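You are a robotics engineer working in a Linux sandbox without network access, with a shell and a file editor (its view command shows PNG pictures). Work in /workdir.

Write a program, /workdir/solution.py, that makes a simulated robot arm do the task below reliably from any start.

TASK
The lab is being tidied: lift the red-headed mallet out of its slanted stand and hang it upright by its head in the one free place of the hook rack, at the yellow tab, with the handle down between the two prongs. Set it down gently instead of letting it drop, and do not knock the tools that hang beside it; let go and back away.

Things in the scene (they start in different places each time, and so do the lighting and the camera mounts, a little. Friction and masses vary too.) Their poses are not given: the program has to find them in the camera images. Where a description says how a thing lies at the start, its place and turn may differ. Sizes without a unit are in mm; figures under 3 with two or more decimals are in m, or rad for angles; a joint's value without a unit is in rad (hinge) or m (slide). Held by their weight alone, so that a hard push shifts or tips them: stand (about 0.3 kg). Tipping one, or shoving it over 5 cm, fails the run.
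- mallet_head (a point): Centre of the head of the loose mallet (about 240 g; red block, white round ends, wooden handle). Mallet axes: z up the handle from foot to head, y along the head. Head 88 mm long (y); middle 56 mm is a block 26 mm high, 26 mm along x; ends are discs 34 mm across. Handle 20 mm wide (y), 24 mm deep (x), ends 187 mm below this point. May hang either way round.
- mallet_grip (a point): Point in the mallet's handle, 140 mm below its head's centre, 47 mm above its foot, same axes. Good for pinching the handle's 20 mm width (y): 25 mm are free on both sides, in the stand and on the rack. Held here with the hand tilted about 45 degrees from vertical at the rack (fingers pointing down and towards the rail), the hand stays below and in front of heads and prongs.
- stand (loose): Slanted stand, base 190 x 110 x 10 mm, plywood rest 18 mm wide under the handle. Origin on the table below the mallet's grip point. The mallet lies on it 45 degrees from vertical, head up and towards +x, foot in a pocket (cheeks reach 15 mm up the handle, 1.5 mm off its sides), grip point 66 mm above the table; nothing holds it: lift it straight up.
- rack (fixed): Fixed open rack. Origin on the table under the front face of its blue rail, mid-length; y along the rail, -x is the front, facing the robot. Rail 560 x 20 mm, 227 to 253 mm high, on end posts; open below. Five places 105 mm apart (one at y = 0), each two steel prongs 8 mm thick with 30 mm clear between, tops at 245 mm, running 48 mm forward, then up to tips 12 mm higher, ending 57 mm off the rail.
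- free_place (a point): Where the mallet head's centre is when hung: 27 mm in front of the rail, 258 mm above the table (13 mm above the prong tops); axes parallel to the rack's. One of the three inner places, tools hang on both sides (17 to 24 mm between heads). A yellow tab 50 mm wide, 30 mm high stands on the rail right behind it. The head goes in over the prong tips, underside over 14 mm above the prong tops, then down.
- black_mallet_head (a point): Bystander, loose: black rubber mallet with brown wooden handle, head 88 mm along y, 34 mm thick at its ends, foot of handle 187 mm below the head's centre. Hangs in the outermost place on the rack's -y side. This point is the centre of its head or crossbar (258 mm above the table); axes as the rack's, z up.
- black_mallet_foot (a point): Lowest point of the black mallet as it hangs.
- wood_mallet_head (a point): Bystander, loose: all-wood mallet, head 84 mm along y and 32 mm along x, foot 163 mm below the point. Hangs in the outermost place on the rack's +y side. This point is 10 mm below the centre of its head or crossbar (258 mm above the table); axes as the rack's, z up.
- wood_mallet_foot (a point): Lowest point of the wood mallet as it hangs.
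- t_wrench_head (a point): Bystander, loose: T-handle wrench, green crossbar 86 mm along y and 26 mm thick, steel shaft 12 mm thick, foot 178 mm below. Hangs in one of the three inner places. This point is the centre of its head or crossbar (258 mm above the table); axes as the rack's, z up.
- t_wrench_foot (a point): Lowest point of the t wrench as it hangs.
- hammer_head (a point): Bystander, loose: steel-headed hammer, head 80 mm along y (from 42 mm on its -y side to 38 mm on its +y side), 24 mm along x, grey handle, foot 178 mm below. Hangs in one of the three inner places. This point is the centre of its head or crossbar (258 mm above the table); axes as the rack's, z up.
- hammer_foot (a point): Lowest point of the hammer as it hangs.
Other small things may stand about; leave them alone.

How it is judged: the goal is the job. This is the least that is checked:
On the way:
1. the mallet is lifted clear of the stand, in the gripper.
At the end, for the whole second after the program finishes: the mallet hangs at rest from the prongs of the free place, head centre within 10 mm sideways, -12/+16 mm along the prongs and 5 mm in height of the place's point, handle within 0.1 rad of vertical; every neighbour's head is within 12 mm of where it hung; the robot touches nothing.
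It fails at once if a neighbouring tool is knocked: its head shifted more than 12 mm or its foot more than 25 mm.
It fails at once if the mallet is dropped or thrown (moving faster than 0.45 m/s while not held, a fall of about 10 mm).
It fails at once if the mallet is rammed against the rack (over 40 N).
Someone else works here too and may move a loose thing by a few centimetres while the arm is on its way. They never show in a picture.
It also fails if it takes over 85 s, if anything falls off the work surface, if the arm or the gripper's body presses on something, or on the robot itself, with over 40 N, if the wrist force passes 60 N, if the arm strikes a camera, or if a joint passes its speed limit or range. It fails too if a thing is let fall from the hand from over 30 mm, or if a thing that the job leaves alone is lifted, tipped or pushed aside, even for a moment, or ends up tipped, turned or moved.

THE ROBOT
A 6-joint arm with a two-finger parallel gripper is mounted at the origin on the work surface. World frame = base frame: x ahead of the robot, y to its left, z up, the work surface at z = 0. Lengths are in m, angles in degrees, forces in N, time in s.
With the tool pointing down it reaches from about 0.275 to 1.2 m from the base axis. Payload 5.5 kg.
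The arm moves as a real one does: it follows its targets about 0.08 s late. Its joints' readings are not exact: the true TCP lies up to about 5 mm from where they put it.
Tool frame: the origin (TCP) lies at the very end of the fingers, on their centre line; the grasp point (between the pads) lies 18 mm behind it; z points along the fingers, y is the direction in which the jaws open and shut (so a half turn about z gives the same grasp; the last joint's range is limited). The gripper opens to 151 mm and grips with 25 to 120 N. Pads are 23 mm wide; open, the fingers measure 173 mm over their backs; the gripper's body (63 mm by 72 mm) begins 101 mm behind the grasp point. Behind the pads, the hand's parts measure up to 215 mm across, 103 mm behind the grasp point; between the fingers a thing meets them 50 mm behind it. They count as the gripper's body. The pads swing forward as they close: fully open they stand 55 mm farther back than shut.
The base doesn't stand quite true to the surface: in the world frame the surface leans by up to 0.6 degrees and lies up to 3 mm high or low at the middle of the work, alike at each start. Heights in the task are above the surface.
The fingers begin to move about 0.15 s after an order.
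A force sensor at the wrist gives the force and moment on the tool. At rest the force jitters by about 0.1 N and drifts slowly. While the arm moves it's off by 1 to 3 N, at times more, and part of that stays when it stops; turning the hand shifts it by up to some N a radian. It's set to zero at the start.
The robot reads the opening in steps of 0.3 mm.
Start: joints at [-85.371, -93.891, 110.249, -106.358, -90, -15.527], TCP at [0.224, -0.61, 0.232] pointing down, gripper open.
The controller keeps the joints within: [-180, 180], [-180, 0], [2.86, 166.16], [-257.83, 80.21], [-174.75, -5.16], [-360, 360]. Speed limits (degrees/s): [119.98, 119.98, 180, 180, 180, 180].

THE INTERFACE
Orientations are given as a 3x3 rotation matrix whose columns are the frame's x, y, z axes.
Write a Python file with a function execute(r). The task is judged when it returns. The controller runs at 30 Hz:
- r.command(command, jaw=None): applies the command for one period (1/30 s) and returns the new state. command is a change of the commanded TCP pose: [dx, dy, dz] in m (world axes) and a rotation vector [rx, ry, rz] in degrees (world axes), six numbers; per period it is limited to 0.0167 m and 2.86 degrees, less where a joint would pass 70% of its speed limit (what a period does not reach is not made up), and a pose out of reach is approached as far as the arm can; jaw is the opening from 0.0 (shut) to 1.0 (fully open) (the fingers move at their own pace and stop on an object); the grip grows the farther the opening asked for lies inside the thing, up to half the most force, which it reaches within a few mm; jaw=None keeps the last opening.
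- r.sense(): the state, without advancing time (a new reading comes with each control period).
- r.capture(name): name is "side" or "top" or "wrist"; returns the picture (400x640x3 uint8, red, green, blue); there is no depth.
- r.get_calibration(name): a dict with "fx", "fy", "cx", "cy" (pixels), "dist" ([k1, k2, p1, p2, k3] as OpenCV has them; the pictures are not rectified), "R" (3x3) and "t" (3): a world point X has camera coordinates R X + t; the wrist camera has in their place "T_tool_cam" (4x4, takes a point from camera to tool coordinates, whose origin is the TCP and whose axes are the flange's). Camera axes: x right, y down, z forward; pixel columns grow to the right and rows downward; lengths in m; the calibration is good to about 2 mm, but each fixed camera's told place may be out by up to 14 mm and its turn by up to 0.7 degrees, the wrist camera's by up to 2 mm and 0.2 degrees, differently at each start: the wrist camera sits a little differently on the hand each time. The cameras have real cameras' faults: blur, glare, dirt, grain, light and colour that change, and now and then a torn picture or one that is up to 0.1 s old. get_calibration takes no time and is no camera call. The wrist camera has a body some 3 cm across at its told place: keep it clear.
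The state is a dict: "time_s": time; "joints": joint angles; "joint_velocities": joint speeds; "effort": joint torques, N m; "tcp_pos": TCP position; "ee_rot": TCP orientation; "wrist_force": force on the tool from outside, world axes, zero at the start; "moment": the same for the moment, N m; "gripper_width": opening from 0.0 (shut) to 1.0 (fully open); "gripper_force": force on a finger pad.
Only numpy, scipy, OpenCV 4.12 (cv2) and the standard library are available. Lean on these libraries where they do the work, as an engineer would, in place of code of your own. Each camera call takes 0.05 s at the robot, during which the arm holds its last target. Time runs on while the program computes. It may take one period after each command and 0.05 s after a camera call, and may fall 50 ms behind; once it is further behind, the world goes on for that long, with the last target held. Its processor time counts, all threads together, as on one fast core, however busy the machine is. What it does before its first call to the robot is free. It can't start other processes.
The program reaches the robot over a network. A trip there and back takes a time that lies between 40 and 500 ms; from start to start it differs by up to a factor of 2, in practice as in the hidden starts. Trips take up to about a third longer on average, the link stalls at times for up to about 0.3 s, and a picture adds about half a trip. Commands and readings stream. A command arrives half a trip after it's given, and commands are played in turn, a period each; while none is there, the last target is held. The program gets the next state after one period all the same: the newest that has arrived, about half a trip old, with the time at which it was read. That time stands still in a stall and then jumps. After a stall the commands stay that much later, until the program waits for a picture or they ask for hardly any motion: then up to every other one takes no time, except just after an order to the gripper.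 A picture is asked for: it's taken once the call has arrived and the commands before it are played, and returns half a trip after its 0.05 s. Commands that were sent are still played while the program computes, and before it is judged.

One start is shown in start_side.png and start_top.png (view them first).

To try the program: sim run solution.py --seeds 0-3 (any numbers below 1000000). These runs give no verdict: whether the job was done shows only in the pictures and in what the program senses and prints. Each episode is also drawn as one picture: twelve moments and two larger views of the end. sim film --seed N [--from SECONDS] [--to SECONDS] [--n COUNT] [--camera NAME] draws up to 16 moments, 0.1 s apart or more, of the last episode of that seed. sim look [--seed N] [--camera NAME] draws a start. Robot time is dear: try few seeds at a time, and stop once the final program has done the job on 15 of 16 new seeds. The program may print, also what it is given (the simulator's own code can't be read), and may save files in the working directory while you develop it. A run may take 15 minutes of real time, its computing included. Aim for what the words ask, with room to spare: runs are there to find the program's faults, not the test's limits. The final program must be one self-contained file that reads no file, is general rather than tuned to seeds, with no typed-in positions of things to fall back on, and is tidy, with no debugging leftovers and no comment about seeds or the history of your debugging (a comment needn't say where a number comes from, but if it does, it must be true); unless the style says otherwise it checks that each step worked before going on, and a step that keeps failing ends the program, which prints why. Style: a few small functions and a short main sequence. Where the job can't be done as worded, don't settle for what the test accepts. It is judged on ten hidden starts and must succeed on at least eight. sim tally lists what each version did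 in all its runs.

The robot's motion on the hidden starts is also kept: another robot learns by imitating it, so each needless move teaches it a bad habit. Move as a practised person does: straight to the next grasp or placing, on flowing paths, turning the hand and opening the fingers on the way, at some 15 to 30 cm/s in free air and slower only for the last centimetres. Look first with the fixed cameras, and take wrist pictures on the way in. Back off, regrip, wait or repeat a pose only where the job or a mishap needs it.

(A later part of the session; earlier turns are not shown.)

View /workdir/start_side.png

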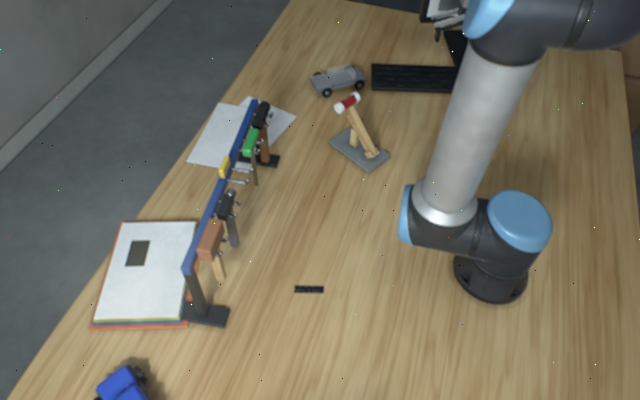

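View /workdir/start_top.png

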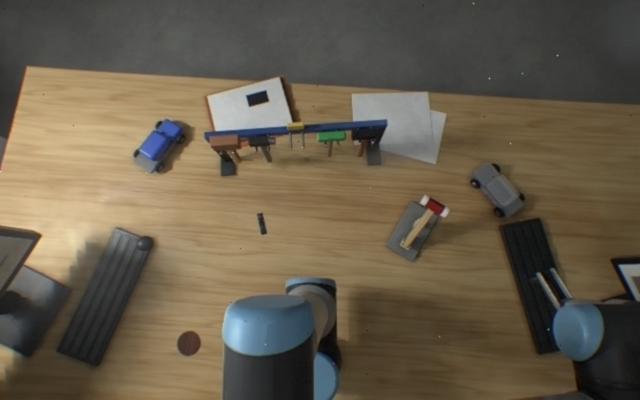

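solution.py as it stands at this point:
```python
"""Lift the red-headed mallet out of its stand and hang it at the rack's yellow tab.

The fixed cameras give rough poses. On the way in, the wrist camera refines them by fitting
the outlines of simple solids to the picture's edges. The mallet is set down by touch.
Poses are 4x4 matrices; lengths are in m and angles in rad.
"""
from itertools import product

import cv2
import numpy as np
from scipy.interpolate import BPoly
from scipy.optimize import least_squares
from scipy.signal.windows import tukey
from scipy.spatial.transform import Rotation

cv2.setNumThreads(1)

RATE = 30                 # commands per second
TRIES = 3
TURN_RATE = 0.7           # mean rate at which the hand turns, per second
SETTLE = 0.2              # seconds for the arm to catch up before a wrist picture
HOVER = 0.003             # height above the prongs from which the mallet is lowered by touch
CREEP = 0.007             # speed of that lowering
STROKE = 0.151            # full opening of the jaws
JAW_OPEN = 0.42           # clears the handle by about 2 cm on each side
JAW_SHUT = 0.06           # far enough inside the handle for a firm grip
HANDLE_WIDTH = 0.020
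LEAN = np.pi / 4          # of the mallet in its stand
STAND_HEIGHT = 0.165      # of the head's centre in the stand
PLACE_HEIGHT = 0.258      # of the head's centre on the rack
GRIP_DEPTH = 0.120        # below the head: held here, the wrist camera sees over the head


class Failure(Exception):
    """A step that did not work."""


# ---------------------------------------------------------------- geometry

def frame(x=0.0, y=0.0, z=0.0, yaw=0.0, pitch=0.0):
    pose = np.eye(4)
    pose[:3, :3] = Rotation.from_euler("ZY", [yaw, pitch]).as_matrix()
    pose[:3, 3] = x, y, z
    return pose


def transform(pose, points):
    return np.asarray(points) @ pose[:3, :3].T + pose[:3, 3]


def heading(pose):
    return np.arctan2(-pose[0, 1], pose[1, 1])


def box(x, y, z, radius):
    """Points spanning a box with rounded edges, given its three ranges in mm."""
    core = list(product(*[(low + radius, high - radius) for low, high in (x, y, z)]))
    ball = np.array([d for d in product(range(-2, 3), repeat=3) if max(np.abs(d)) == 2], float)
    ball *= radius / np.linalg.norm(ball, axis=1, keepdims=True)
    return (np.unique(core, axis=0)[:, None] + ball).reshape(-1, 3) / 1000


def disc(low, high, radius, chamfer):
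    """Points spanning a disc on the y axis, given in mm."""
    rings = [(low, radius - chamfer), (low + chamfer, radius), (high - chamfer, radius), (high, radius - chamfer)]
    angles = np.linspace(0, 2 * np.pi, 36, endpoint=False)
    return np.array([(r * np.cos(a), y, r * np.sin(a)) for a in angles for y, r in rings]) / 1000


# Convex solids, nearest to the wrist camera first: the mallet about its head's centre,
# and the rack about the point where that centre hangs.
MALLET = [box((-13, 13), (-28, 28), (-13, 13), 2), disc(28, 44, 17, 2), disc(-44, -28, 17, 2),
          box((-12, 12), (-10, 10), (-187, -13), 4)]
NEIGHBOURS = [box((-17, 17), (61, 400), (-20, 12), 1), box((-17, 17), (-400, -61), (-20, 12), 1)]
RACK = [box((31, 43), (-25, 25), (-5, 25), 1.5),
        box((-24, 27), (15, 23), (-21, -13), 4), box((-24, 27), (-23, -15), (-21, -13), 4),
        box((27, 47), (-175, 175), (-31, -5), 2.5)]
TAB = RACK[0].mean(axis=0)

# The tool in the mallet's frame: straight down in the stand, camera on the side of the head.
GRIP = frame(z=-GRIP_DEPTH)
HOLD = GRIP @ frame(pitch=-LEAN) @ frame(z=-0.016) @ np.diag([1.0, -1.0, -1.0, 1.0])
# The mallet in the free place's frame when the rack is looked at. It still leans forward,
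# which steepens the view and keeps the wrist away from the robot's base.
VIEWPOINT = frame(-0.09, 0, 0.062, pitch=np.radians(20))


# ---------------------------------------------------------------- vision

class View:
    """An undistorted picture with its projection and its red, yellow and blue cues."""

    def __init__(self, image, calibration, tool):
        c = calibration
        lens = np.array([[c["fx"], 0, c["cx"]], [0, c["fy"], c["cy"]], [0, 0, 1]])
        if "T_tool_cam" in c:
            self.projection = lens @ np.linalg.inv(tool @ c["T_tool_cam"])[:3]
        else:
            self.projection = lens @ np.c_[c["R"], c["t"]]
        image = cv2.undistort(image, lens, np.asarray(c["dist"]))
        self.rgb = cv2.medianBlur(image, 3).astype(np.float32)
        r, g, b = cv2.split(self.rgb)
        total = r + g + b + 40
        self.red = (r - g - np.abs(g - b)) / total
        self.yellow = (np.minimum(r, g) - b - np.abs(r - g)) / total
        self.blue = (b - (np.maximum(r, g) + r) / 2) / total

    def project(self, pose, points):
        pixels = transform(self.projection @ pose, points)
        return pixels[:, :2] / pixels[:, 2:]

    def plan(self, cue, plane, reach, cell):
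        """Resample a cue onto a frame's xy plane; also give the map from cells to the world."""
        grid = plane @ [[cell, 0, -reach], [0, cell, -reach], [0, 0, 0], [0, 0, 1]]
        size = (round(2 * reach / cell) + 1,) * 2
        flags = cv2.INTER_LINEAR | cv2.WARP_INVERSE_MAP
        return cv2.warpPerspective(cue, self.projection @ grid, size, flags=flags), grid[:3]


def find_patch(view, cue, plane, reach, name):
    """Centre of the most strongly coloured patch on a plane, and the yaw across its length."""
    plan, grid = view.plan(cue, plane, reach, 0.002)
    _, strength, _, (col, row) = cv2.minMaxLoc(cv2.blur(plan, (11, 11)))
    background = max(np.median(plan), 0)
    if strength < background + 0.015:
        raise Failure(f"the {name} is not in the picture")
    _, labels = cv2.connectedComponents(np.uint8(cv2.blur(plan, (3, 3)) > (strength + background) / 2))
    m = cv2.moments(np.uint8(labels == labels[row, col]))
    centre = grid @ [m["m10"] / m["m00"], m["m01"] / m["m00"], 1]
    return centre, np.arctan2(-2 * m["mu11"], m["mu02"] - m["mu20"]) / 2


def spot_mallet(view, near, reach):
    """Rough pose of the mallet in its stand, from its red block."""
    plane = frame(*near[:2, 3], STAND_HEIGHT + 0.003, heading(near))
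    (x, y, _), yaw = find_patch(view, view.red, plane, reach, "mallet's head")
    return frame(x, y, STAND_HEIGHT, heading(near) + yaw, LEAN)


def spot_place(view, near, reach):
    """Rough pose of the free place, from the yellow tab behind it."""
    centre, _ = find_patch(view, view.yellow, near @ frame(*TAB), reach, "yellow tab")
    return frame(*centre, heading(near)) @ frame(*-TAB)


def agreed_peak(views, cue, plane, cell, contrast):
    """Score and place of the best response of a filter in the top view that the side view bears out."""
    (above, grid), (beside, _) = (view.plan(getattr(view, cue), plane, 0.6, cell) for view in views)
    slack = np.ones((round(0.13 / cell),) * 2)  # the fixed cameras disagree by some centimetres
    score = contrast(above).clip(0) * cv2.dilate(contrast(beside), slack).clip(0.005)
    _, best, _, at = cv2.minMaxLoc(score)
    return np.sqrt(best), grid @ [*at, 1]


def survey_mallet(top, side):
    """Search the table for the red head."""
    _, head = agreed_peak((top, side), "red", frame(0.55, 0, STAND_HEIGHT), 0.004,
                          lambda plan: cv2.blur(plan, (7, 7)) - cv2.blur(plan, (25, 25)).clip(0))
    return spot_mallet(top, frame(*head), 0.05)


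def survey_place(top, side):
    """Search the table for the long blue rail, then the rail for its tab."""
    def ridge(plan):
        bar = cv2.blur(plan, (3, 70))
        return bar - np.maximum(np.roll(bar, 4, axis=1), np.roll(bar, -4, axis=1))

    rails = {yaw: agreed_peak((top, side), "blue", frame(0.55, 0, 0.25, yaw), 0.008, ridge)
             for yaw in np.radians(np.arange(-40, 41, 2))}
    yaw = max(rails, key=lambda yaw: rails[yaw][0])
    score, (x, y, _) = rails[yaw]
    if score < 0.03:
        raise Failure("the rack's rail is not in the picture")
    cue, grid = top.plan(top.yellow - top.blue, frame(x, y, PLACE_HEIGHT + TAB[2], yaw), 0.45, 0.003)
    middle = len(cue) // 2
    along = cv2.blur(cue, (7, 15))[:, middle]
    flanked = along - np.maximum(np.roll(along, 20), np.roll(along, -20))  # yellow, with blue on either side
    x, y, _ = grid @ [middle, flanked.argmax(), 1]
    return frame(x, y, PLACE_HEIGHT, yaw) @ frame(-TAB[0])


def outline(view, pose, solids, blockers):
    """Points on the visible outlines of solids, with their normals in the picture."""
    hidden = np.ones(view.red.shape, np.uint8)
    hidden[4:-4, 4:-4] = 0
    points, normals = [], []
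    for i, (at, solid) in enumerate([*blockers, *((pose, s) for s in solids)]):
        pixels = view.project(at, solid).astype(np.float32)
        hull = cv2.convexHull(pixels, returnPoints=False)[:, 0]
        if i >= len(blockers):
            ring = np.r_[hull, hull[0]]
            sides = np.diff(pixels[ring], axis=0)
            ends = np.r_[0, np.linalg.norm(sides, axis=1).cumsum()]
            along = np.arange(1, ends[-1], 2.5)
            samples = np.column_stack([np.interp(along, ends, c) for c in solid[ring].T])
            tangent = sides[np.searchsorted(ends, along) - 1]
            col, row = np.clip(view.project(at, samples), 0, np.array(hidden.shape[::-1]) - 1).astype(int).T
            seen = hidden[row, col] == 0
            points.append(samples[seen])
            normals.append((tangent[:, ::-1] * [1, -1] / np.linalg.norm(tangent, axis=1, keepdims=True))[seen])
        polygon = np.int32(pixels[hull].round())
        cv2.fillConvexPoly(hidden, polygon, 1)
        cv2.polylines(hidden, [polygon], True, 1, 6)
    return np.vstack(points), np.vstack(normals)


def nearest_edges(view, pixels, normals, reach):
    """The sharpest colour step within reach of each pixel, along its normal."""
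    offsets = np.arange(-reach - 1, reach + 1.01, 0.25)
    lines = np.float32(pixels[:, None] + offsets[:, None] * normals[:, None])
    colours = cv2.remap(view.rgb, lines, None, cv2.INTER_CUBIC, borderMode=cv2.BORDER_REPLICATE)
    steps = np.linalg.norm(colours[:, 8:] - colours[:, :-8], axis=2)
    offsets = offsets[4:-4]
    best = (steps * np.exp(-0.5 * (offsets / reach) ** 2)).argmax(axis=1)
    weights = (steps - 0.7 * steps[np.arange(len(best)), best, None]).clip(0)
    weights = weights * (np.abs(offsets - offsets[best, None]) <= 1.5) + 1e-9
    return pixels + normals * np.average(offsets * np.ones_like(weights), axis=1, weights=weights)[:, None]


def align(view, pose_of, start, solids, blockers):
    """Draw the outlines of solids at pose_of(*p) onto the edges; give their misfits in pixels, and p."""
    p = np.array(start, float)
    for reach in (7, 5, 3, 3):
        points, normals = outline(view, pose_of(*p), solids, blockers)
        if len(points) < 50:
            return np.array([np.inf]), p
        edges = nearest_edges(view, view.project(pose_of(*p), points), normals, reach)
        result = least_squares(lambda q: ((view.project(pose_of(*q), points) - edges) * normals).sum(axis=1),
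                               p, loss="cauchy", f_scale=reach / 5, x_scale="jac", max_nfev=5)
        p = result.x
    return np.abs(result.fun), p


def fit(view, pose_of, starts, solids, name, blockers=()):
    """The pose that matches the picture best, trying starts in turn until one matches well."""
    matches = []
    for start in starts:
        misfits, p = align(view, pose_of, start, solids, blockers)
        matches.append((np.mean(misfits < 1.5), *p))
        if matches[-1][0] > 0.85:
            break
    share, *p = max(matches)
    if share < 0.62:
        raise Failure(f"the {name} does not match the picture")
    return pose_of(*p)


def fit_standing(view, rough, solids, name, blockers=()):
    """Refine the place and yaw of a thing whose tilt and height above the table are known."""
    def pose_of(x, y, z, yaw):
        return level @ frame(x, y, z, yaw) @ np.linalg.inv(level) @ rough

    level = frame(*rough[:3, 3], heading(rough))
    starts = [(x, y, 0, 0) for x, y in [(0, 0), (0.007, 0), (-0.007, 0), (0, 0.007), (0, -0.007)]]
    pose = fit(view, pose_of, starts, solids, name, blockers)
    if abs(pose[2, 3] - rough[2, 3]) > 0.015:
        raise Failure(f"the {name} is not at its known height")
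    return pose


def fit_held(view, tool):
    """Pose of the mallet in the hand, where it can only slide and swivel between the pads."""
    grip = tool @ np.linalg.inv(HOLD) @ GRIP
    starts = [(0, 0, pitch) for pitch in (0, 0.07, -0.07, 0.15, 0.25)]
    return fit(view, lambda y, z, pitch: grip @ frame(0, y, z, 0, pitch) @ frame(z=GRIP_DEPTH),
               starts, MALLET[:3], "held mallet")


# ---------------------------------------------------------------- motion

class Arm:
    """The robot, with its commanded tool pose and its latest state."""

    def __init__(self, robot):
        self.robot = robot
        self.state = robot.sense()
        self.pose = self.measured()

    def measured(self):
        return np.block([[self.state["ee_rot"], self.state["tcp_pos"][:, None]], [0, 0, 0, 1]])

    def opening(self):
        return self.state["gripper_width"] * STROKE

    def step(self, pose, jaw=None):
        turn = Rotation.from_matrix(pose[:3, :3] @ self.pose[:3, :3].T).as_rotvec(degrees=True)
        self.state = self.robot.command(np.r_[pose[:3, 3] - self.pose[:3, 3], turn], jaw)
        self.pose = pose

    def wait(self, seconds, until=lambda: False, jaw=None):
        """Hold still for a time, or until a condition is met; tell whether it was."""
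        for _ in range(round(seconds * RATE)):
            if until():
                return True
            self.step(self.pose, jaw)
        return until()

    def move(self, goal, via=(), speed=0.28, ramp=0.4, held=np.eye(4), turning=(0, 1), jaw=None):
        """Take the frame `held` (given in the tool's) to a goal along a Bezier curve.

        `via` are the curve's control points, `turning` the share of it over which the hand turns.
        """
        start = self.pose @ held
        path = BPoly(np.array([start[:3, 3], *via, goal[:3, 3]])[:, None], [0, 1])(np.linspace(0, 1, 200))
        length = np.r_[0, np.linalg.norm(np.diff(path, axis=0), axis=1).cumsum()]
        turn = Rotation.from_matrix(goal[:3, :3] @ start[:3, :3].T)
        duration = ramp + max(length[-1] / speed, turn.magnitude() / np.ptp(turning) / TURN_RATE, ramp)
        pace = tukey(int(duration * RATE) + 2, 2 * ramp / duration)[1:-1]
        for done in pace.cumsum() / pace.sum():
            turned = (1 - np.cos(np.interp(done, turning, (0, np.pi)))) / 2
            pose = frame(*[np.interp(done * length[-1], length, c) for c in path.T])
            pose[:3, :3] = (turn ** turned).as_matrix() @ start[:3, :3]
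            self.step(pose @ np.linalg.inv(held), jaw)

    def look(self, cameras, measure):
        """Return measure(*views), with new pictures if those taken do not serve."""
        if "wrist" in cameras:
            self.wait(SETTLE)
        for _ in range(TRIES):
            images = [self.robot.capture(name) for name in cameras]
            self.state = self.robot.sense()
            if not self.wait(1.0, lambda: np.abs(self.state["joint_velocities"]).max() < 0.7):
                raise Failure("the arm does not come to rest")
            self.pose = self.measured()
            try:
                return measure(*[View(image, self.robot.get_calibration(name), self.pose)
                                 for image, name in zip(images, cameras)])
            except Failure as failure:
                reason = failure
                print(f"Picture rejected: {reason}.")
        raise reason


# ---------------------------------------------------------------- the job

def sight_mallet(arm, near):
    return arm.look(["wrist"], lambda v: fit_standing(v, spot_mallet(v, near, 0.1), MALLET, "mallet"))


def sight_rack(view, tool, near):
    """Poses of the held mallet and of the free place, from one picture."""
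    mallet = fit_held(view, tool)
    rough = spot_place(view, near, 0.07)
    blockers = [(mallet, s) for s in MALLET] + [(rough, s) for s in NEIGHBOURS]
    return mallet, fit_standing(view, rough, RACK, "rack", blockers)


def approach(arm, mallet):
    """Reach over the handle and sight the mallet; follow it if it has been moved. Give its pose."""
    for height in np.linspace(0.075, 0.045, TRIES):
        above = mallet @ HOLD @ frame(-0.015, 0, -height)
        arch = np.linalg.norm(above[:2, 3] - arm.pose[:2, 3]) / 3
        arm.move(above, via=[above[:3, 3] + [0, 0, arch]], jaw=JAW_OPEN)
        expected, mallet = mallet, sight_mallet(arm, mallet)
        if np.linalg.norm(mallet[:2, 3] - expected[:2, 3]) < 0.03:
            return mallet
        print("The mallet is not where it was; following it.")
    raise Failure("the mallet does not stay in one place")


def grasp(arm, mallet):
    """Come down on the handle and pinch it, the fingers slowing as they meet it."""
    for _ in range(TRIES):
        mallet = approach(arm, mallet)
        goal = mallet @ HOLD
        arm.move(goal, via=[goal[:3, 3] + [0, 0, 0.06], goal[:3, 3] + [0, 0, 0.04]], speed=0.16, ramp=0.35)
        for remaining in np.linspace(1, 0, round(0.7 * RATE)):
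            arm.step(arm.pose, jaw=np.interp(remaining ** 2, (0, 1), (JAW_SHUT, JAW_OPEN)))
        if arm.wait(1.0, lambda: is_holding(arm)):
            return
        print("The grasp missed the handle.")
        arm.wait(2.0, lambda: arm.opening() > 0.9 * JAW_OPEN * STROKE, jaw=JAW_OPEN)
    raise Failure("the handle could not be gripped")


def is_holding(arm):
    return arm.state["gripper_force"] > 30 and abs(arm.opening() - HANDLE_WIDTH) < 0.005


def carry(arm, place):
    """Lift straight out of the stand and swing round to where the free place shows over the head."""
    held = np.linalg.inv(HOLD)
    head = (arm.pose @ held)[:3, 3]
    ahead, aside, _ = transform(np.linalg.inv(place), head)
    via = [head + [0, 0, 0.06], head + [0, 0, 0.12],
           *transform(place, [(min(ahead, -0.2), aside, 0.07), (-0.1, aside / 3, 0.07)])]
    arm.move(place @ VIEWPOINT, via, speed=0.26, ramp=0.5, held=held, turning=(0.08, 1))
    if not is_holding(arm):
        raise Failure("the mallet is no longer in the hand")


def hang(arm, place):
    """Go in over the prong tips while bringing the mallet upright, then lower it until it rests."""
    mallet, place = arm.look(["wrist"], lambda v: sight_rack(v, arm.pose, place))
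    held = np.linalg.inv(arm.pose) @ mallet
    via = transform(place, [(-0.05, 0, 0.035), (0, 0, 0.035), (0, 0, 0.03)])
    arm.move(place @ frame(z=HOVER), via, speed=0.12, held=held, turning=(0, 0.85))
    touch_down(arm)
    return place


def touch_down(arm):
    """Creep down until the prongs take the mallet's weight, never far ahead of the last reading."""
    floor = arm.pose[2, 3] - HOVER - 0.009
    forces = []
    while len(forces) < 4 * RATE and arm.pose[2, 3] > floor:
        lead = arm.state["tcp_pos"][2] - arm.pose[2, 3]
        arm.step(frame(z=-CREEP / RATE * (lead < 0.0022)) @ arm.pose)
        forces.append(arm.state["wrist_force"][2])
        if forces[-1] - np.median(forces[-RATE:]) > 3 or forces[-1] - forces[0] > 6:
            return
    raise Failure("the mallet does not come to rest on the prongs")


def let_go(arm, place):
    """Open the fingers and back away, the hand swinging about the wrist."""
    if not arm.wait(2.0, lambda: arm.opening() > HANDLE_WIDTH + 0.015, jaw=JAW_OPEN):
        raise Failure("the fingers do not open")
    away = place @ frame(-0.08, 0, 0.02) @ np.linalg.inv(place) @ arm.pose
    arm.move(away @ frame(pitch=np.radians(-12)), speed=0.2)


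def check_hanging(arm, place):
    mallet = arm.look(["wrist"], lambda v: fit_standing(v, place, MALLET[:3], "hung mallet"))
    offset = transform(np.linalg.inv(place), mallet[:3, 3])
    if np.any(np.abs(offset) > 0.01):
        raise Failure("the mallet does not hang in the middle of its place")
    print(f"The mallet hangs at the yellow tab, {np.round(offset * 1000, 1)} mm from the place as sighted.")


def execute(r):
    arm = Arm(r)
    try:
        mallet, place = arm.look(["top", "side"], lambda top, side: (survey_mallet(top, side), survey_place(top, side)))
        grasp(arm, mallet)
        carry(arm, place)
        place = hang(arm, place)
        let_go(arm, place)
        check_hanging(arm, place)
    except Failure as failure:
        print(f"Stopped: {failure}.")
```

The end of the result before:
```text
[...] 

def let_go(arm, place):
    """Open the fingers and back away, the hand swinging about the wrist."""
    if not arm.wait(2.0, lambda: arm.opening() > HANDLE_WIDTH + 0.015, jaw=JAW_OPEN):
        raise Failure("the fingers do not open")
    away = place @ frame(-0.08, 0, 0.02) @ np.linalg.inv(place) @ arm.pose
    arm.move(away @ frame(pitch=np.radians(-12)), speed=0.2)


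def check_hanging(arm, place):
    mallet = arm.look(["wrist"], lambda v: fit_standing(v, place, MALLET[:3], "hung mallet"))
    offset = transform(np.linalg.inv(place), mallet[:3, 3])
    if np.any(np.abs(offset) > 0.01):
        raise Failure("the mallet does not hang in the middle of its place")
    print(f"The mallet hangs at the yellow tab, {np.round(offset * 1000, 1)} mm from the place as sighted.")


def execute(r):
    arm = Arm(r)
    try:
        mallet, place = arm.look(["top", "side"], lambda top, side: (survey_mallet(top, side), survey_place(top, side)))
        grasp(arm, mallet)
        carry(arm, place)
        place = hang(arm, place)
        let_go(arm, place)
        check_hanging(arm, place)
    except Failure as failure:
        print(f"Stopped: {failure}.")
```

```bash
cd /workdir; python3 - <<'E'
s=open('solution.py').read()
s=s.replace("STROKE = 0.151","TOUCH = 4.0               # rise in force, in N, that shows the prongs carry the mallet\nSTROKE = 0.151")
s=s.replace("if forces[-1] - np.median(forces[-RATE:]) > 3 or forces[-1] - forces[0] > 6:","if forces[-1] - np.median(forces) > TOUCH:")
s=s.replace('''        mallet, place = arm.look(["top", "side"], lambda top, side: (survey_mallet(top, side), survey_place(top, side)))
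''','''        mallet, place = survey(arm)
''')
s=s.replace('''def sight_mallet(arm, near):
''','''def survey(arm):
    """Rough poses of the mallet and of the free place, from the fixed cameras."""
    return arm.look(["top", "side"], lambda *views: (survey_mallet(*views), survey_place(*views)))


def sight_mallet(arm, near):
    """Pose of the mallet in its stand, from the wrist camera."""
''')
s=s.replace('''def check_hanging(arm, place):
''','''def check_hanging(arm, place):
    """Look from where the hand has stopped whether the mallet's head lies in the place."""
''')
s=s.replace('"""Open the fingers and back away, the hand swinging about the wrist."""','"""Open the fingers and back away, tilting the hand down to keep the wrist clear of the base."""')
s=s.replace('''    return pixels + normals * np.average(offsets * np.ones_like(weights), axis=1, weights=weights)[:, None]''','''    return pixels + normals * (weights @ offsets / weights.sum(axis=1))[:, None]''')
s=s.replace('''    for height in np.linspace(0.075, 0.045, TRIES):''','''    for height in np.linspace(0.075, 0.045, TRIES):''')
open('solution.py','w').write(s)
E
sim run solution.py --seeds 1000-1007
```

```text
seed 1000: ran (14.32 s, 0.05 s of it while the program computed)
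  peaks (forces smoothed over 0.04 s; joint_speed as a share of its limit): {'wrist_N': 11.75, 'joint_speed': 0.58}
  printed:
    The mallet hangs at the yellow tab, [ 0.2  0.2 -1.5] mm from the place as sighted.
seed 1001: ran (13.48 s, 0.06 s of it while the program computed)
  peaks (forces smoothed over 0.04 s; joint_speed as a share of its limit): {'wrist_N': 11.85, 'joint_speed': 0.58}
  printed:
    The mallet hangs at the yellow tab, [-0.2  0.1  1.4] mm from the place as sighted.
seed 1002: ran (12.99 s, 0.12 s of it while the program computed)
  peaks (forces smoothed over 0.04 s; joint_speed as a share of its limit): {'wrist_N': 11.9, 'joint_speed': 0.59}
  printed:
    The mallet hangs at the yellow tab, [0.9 0.1 0.5] mm from the place as sighted.
seed 1003: ran (12.88 s, 0.06 s of it while the program computed)
  peaks (forces smoothed over 0.04 s; joint_speed as a share of its limit): {'wrist_N': 13.65, 'joint_speed': 0.51}
  printed:
    The mallet hangs at the yellow tab, [-0.3  0.1 -1.5] mm from the place as sighted.
seed 1004: ran (12.64 s, 0.13 s of it while the program computed)
  peaks (forces smoothed over 0.04 s; joint_speed as a share of its limit): {'wrist_N': 12.35, 'joint_speed': 0.42}
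  printed:
    The mallet hangs at the yellow tab, [ 0.4  0.1 -0.5] mm from the place as sighted.
seed 1005: ran (13.72 s)
  peaks (forces smoothed over 0.04 s; joint_speed as a share of its limit): {'wrist_N': 12.9, 'joint_speed': 0.52}
  printed:
    The mallet hangs at the yellow tab, [-0.1 -0.2  0.5] mm from the place as sighted.
seed 1006: ran (13.52 s, 0.05 s of it while the program computed)
  peaks (forces smoothed over 0.04 s; joint_speed as a share of its limit): {'wrist_N': 12.97, 'joint_speed': 0.55}
  printed:
    The mallet hangs at the yellow tab, [-0.1 -0.  -0.1] mm from the place as sighted.
seed 1007: ran (14.93 s)
  peaks (forces smoothed over 0.04 s; joint_speed as a share of its limit): {'wrist_N': 11.56, 'joint_speed': 0.61}
  printed:
    The mallet hangs at the yellow tab, [ 0.5  0.2 -2. ] mm from the place as sighted.
seed 1000 drawn, picture: /workdir/pics/film_27_1000.png
seed 1001 drawn, picture: /workdir/pics/film_27_1001.png
seed 1002 drawn, picture: /workdir/pics/film_27_1002.png
seed 1003 drawn, picture: /workdir/pics/film_27_1003.png
seed 1004 drawn, picture: /workdir/pics/film_27_1004.png
seed 1005 drawn, picture: /workdir/pics/film_27_1005.png
seed 1006 drawn, picture: /workdir/pics/film_27_1006.png
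seed 1007 drawn, picture: /workdir/pics/film_27_1007.png
8 run
```

```bash
cd /workdir; sim run solution.py --seeds 1008-1015 | tee d/out2; python3 - <<'E'
import cv2,glob,numpy as np
fs=sorted(glob.glob('pics/film_*_10[01][0-9].png'),key=lambda f:f[-8:]);print(fs)
for n,part in enumerate((fs[:8],fs[8:])):
    t=[cv2.imread(f)[675:1060] for f in part]
    cv2.imwrite('d/e%d.png'%n,np.vstack([np.hstack(t[i:i+2]) for i in range(0,8,2)]))
E
```

View /workdir/d/e0.png

View /workdir/d/e1.png

```text
seed 1008: ran (14.19 s, 0.06 s of it while the program computed)
  peaks (forces smoothed over 0.04 s; joint_speed as a share of its limit): {'wrist_N': 12.66, 'joint_speed': 0.5}
  printed:
    The mallet hangs at the yellow tab, [ 0.4  0.1 -0.9] mm from the place as sighted.
seed 1009: ran (13.57 s, 0.05 s of it while the program computed)
  peaks (forces smoothed over 0.04 s; joint_speed as a share of its limit): {'wrist_N': 11.42, 'joint_speed': 0.6}
  printed:
    The mallet hangs at the yellow tab, [ 0.   0.2 -1.1] mm from the place as sighted.
seed 1010: ran (14.47 s)
  peaks (forces smoothed over 0.04 s; joint_speed as a share of its limit): {'wrist_N': 13.66, 'joint_speed': 0.4}
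  printed:
    The mallet hangs at the yellow tab, [-0.5  0.  -0. ] mm from the place as sighted.
seed 1011: ran (13.42 s, 0.06 s of it while the program computed)
  peaks (forces smoothed over 0.04 s; joint_speed as a share of its limit): {'wrist_N': 11.85, 'joint_speed': 0.6}
  printed:
    The mallet hangs at the yellow tab, [ 0.5  0.1 -0.3] mm from the place as sighted.
seed 1012: ran (12.9 s)
  peaks (forces smoothed over 0.04 s; joint_speed as a share of its limit): {'wrist_N': 13.59, 'joint_speed': 0.44}
  printed:
    The mallet hangs at the yellow tab, [-0.2  0.  -0.5] mm from the place as sighted.
seed 1013: ran (12.93 s)
  peaks (forces smoothed over 0.04 s; joint_speed as a share of its limit): {'wrist_N': 11.98, 'joint_speed': 0.51}
  printed:
    The mallet hangs at the yellow tab, [-0.3 -0.2 -1. ] mm from the place as sighted.
seed 1014: ran (12.77 s, 0.05 s of it while the program computed)
  peaks (forces smoothed over 0.04 s; joint_speed as a share of its limit): {'wrist_N': 14.04, 'joint_speed': 0.43}
  printed:
    The mallet hangs at the yellow tab, [-0.2  0.3 -0. ] mm from the place as sighted.
seed 1015: ran (13.46 s, 0.05 s of it while the program computed)
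  peaks (forces smoothed over 0.04 s; joint_speed as a share of its limit): {'wrist_N': 12.72, 'joint_speed': 0.49}
  printed:
    The mallet hangs at the yellow tab, [ 0.4 -0.4 -0.8] mm from the place as sighted.
seed 1008 drawn, picture: /workdir/pics/film_35_1008.png
seed 1009 drawn, picture: /workdir/pics/film_35_1009.png
seed 1010 drawn, picture: /workdir/pics/film_35_1010.png
seed 1011 drawn, picture: /workdir/pics/film_35_1011.png
seed 1012 drawn, picture: /workdir/pics/film_35_1012.png
seed 1013 drawn, picture: /workdir/pics/film_35_1013.png
seed 1014 drawn, picture: /workdir/pics/film_35_1014.png
seed 1015 drawn, picture: /workdir/pics/film_35_1015.png
8 run
['pics/film_27_1000.png', 'pics/film_27_1001.png', 'pics/film_27_1002.png', 'pics/film_27_1003.png', 'pics/film_27_1004.png', 'pics/film_27_1005.png', 'pics/film_27_1006.png', 'pics/film_27_1007.png', 'pics/film_35_1008.png', 'pics/film_35_1009.png', 'pics/film_35_1010.png', 'pics/film_35_1011.png', 'pics/film_35_1012.png', 'pics/film_35_1013.png', 'pics/film_35_1014.png', 'pics/film_35_1015.png']
```

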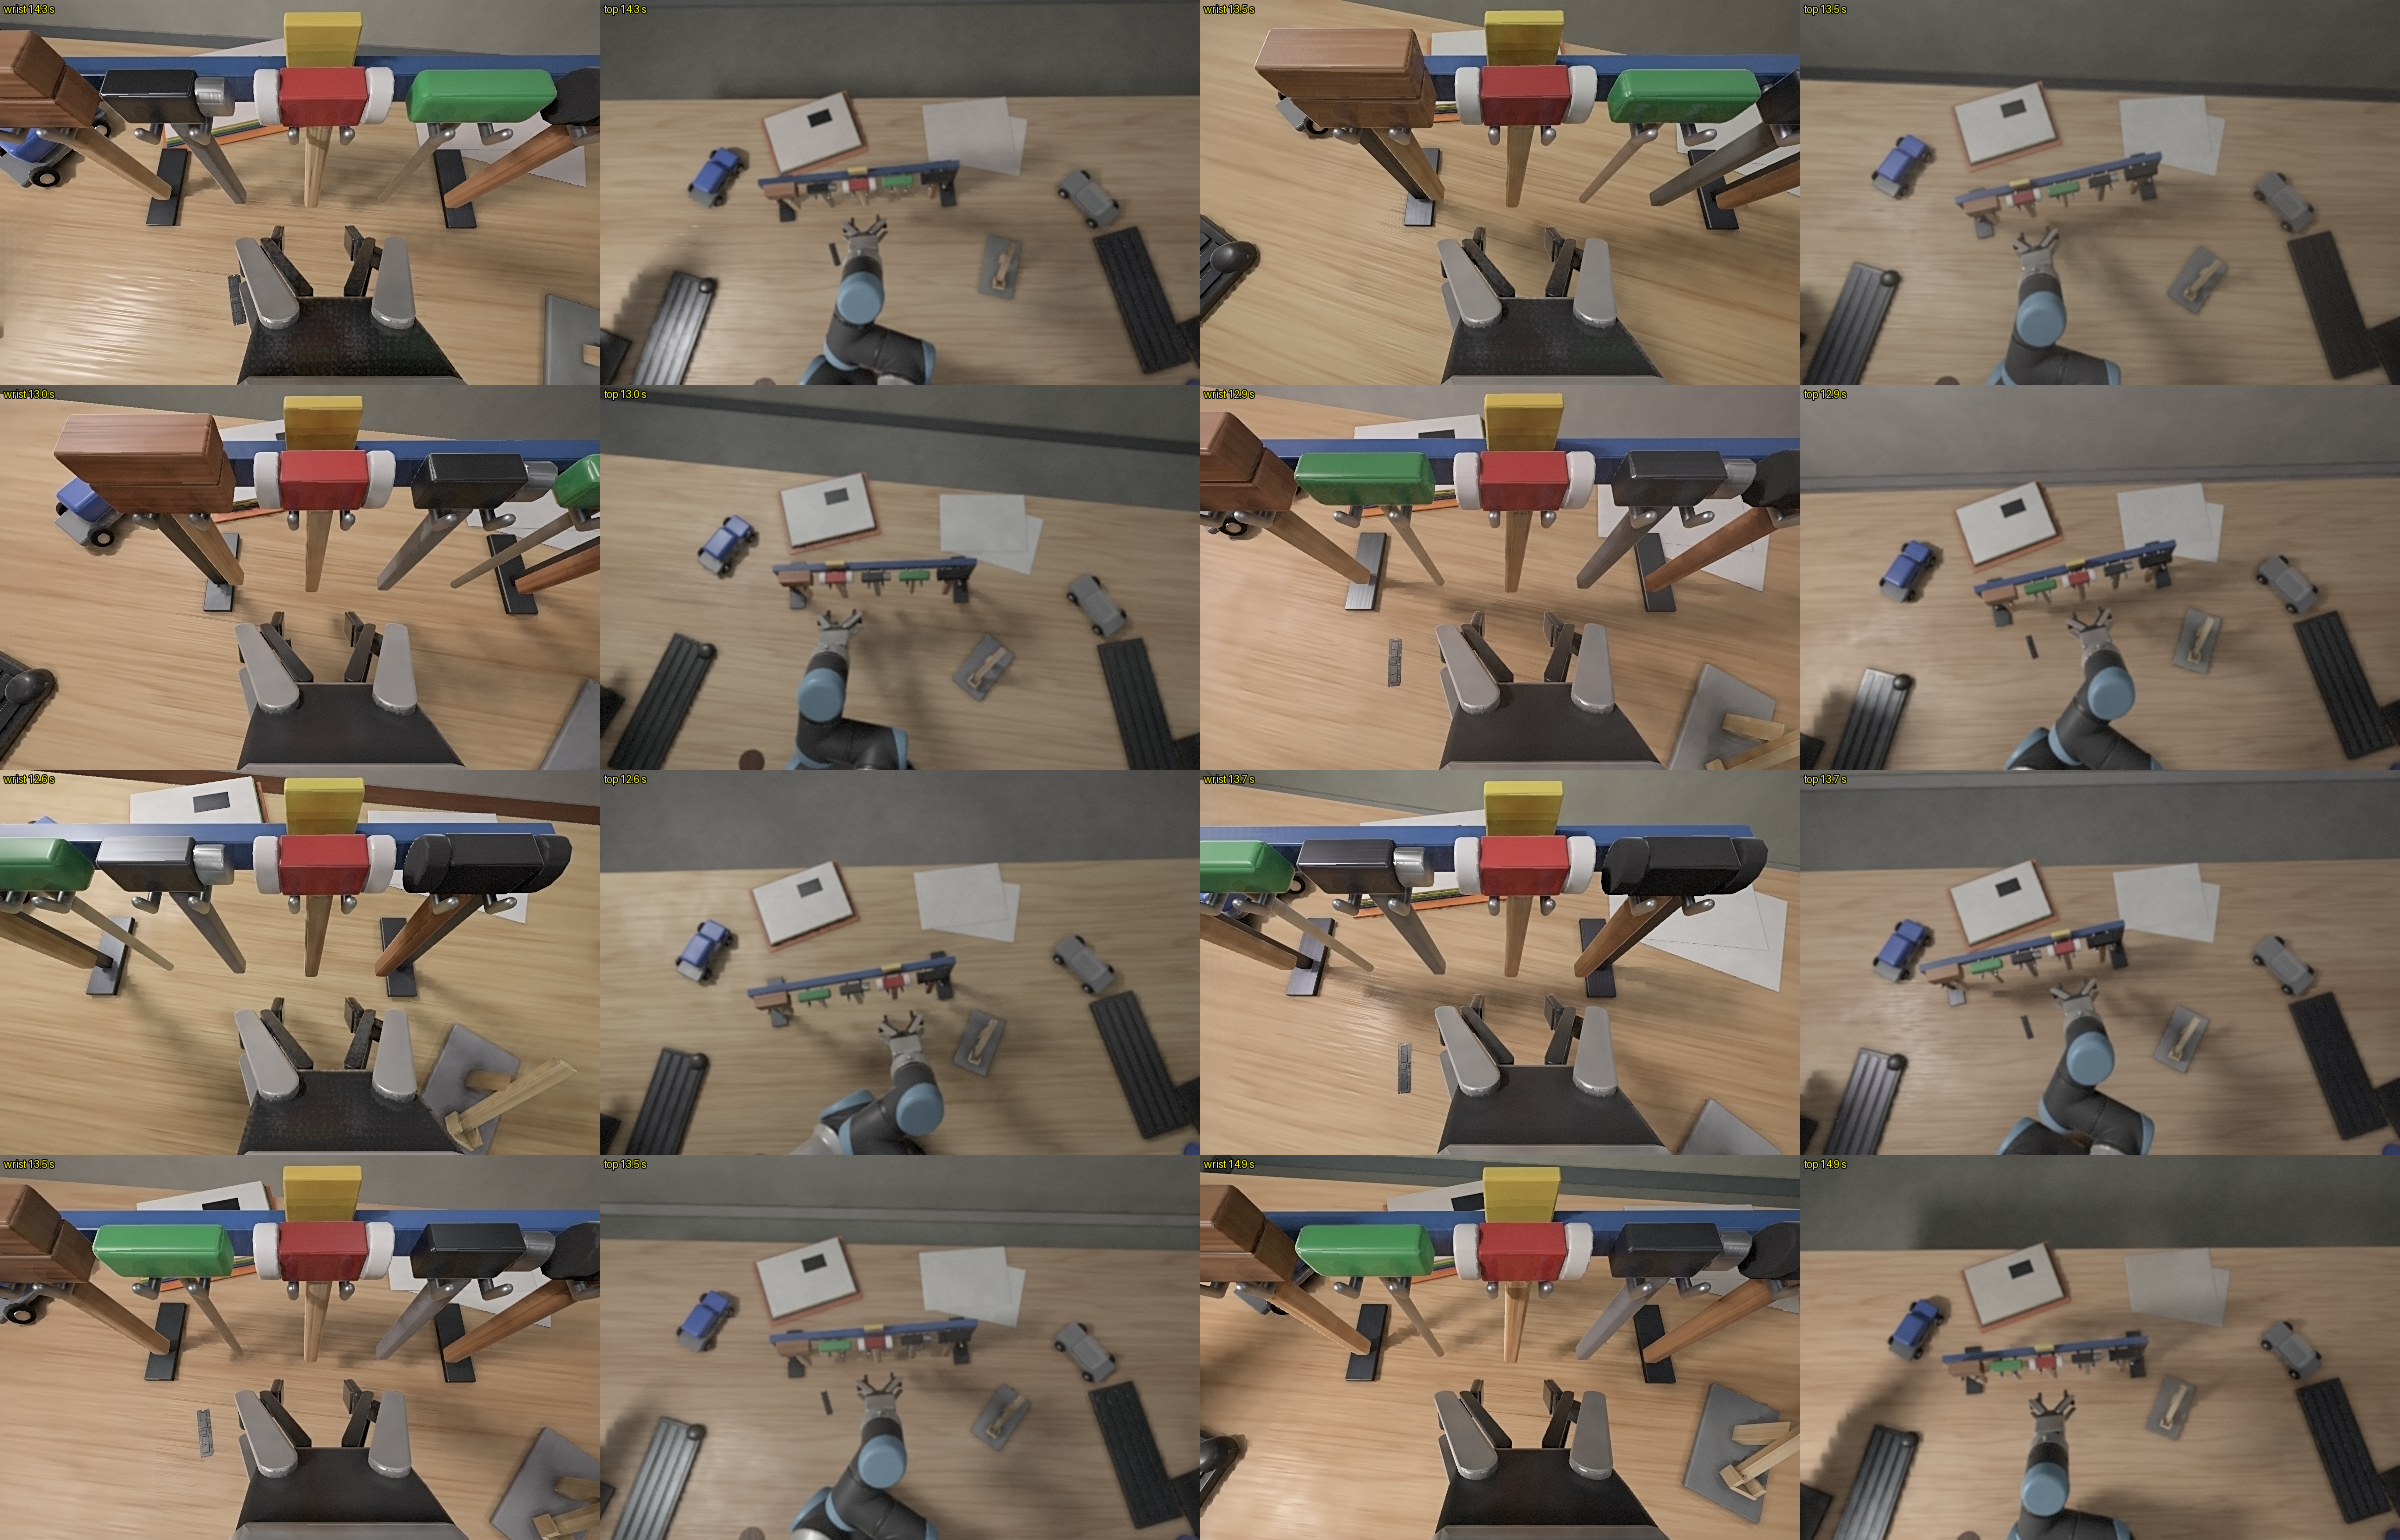

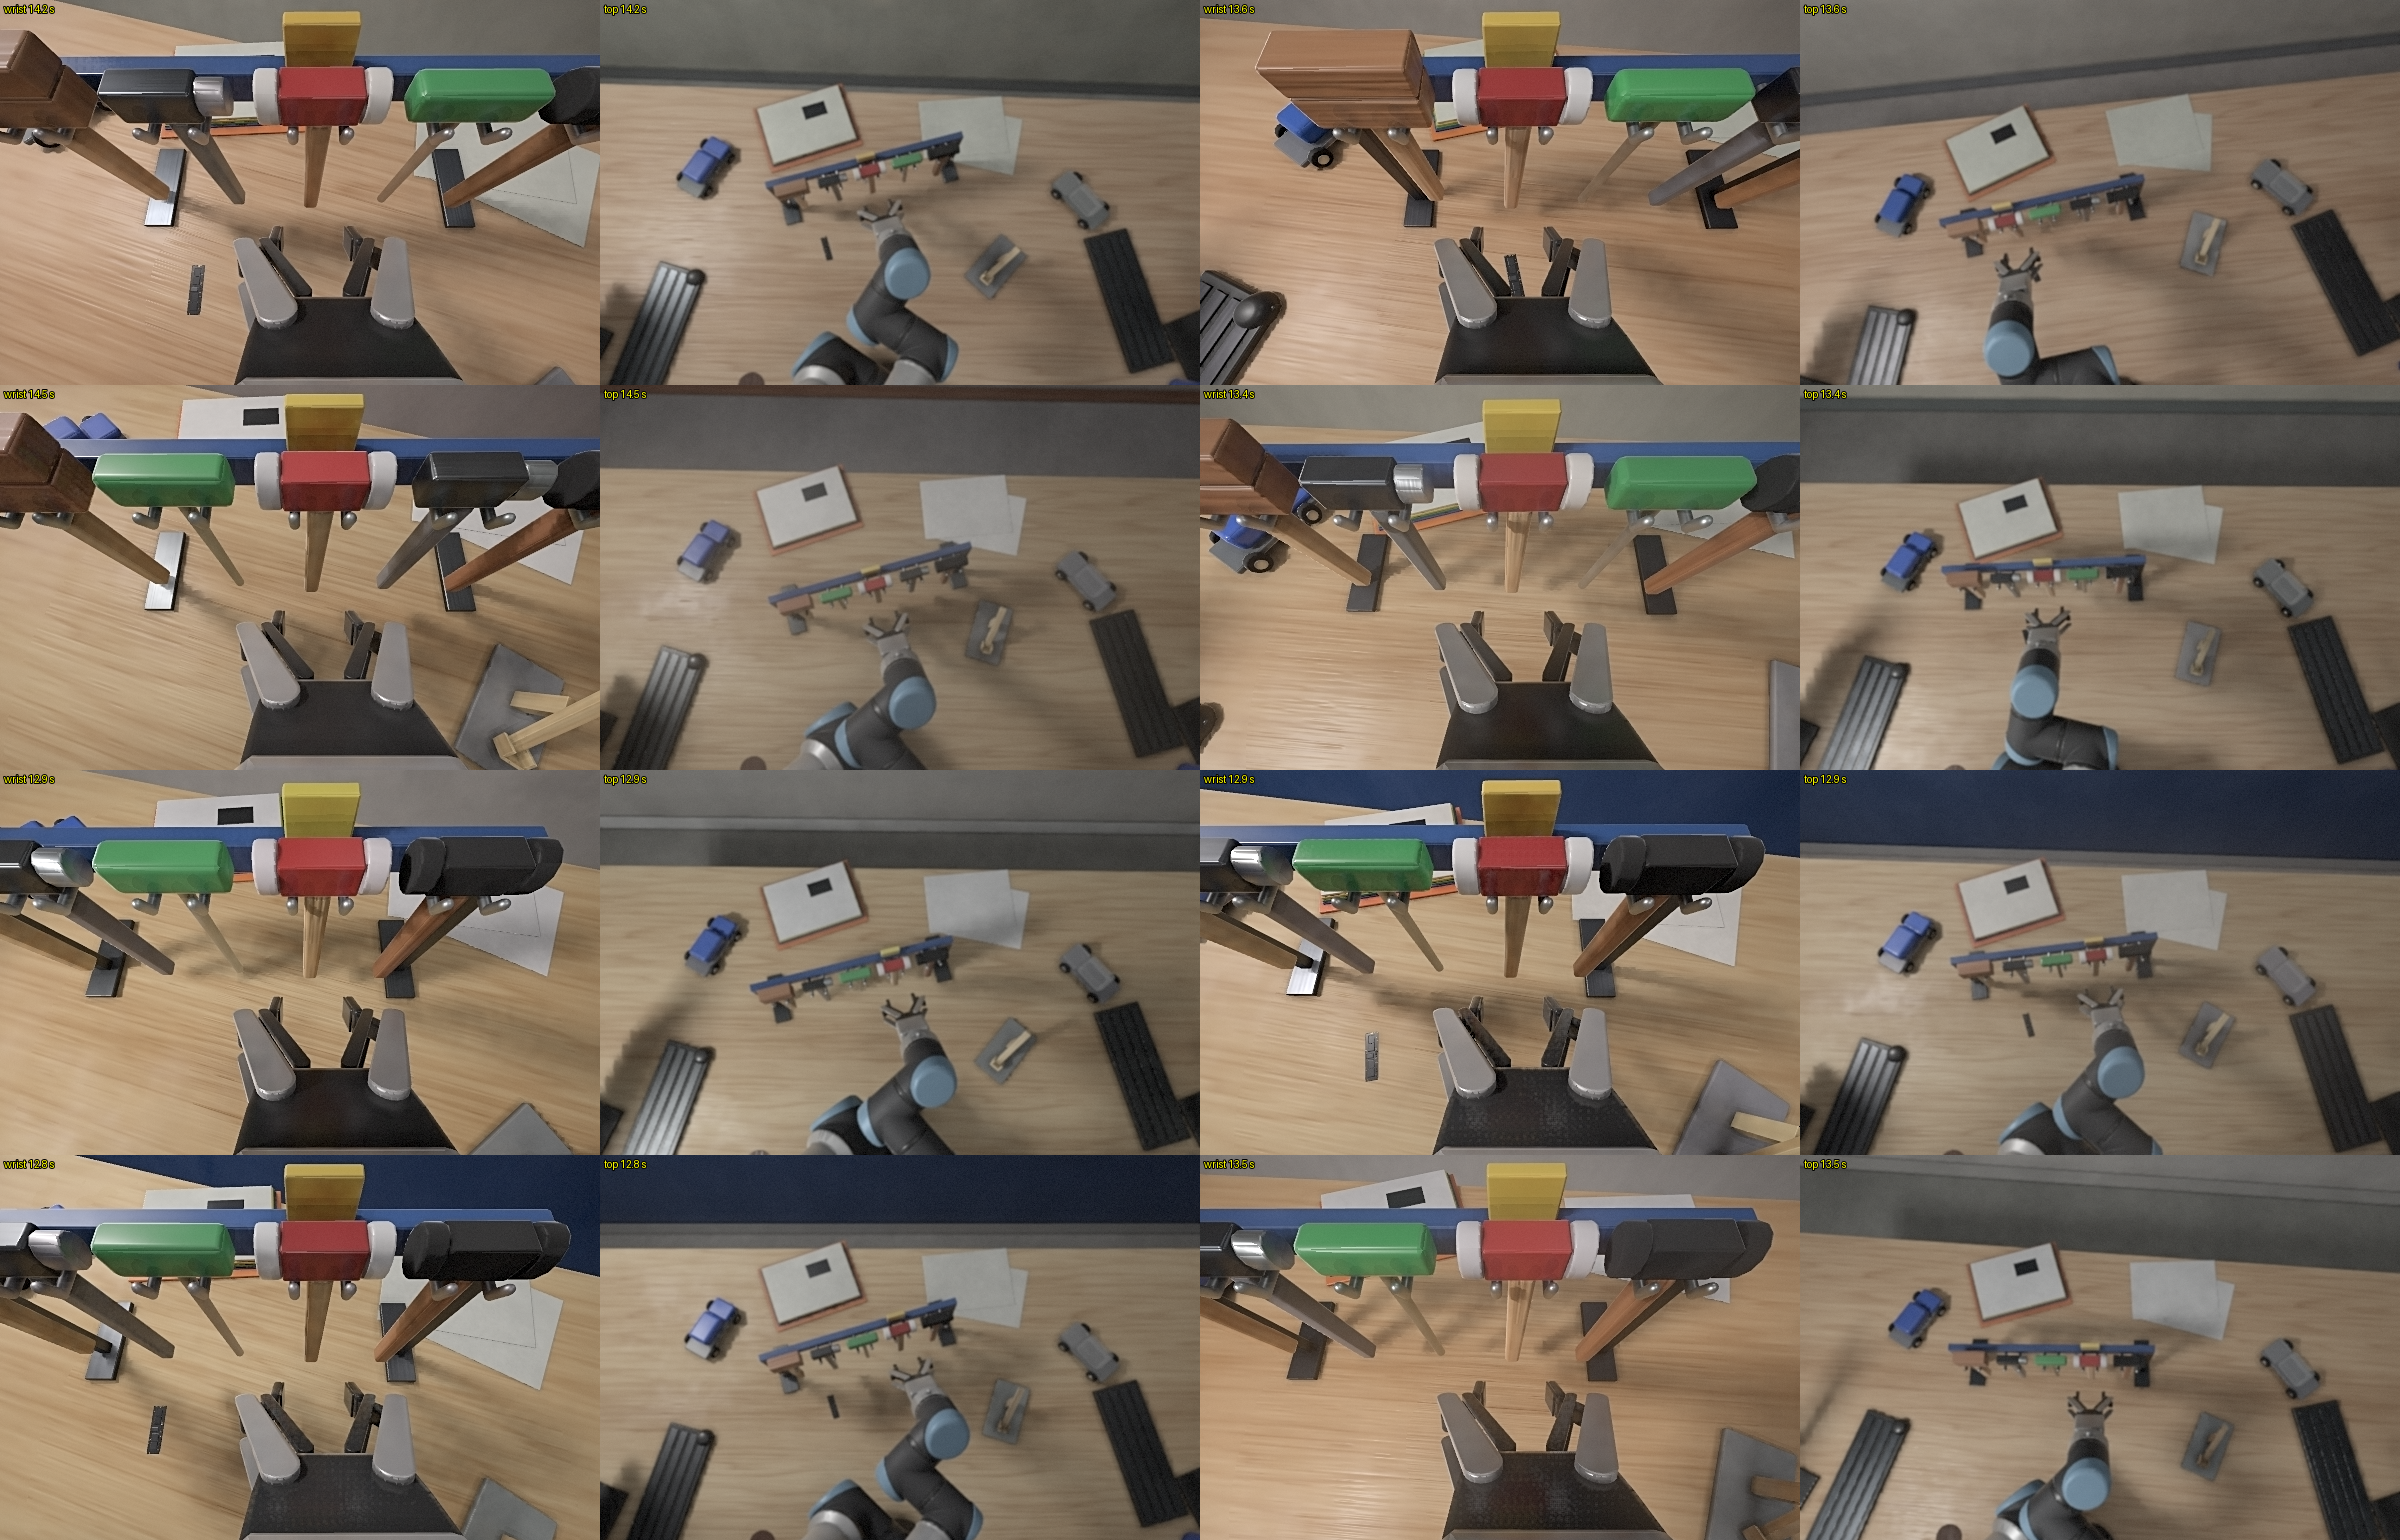

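```bash
cd /workdir; f=$(sim film --seed 1004 --from 4 --to 11.5 --n 16 --camera side | grep -o '/workdir[^ ]*png'); cp $f d/f.png; sim tally; rm -f dev.py dev2.py probe.py t[1-7].py; grep -n "DBG\|seed\|open(" solution.py; wc -l solution.py
```

View /workdir/d/f.png

```text
version 1, probe.py: 2 runs, on seeds 0-1; peak wrist force 0 N, highest fall 0 mm, largest shift of a thing to be left alone 0 mm
version 2, probe.py: 3 runs, on seeds 0-2; peak wrist force 2 N, highest fall 0 mm, largest shift of a thing to be left alone 0 mm
version 3, dev.py: 1 runs, on seeds 0; peak wrist force 11 N, highest fall 0 mm, largest shift of a thing to be left alone 0 mm
version 4, dev.py: 3 runs, on seeds 1,6,11; peak wrist force 13 N, highest fall 0 mm, largest shift of a thing to be left alone 0 mm
version 5, dev.py: 6 runs, on seeds 102,111,116,123,127,136; peak wrist force 13 N, highest fall 0 mm, largest shift of a thing to be left alone 0 mm
version 6, dev.py: 2 runs, on seeds 20-21; peak wrist force 11 N, highest fall 0 mm, largest shift of a thing to be left alone 0 mm
version 7, dev2.py: 2 runs, on seeds 22-23; peak wrist force 13 N, highest fall 0 mm, largest shift of a thing to be left alone 0 mm
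version 8, solution.py as it stands: 16 runs, on seeds 1000-1015; peak wrist force 14 N, highest fall 0 mm, largest shift of a thing to be left alone 0 mm
449 solution.py
```

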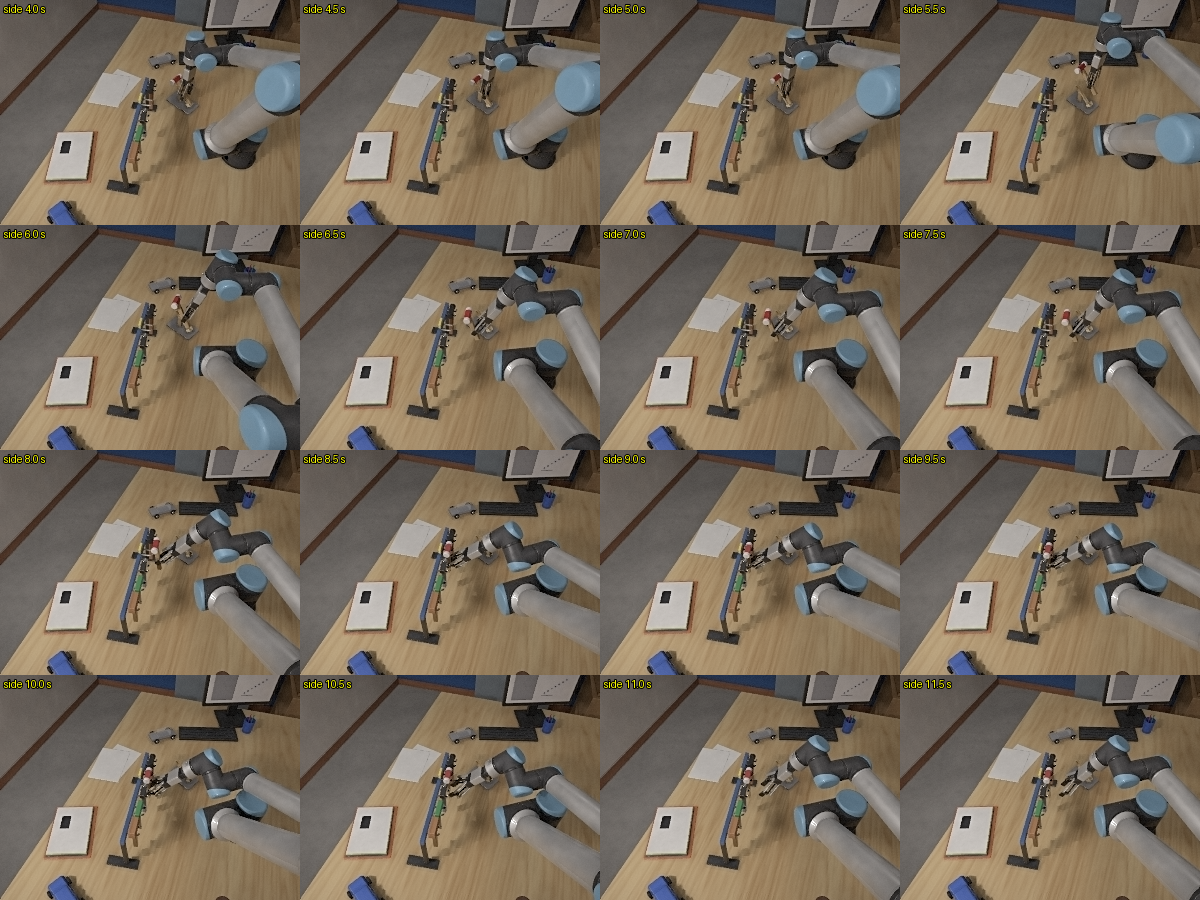

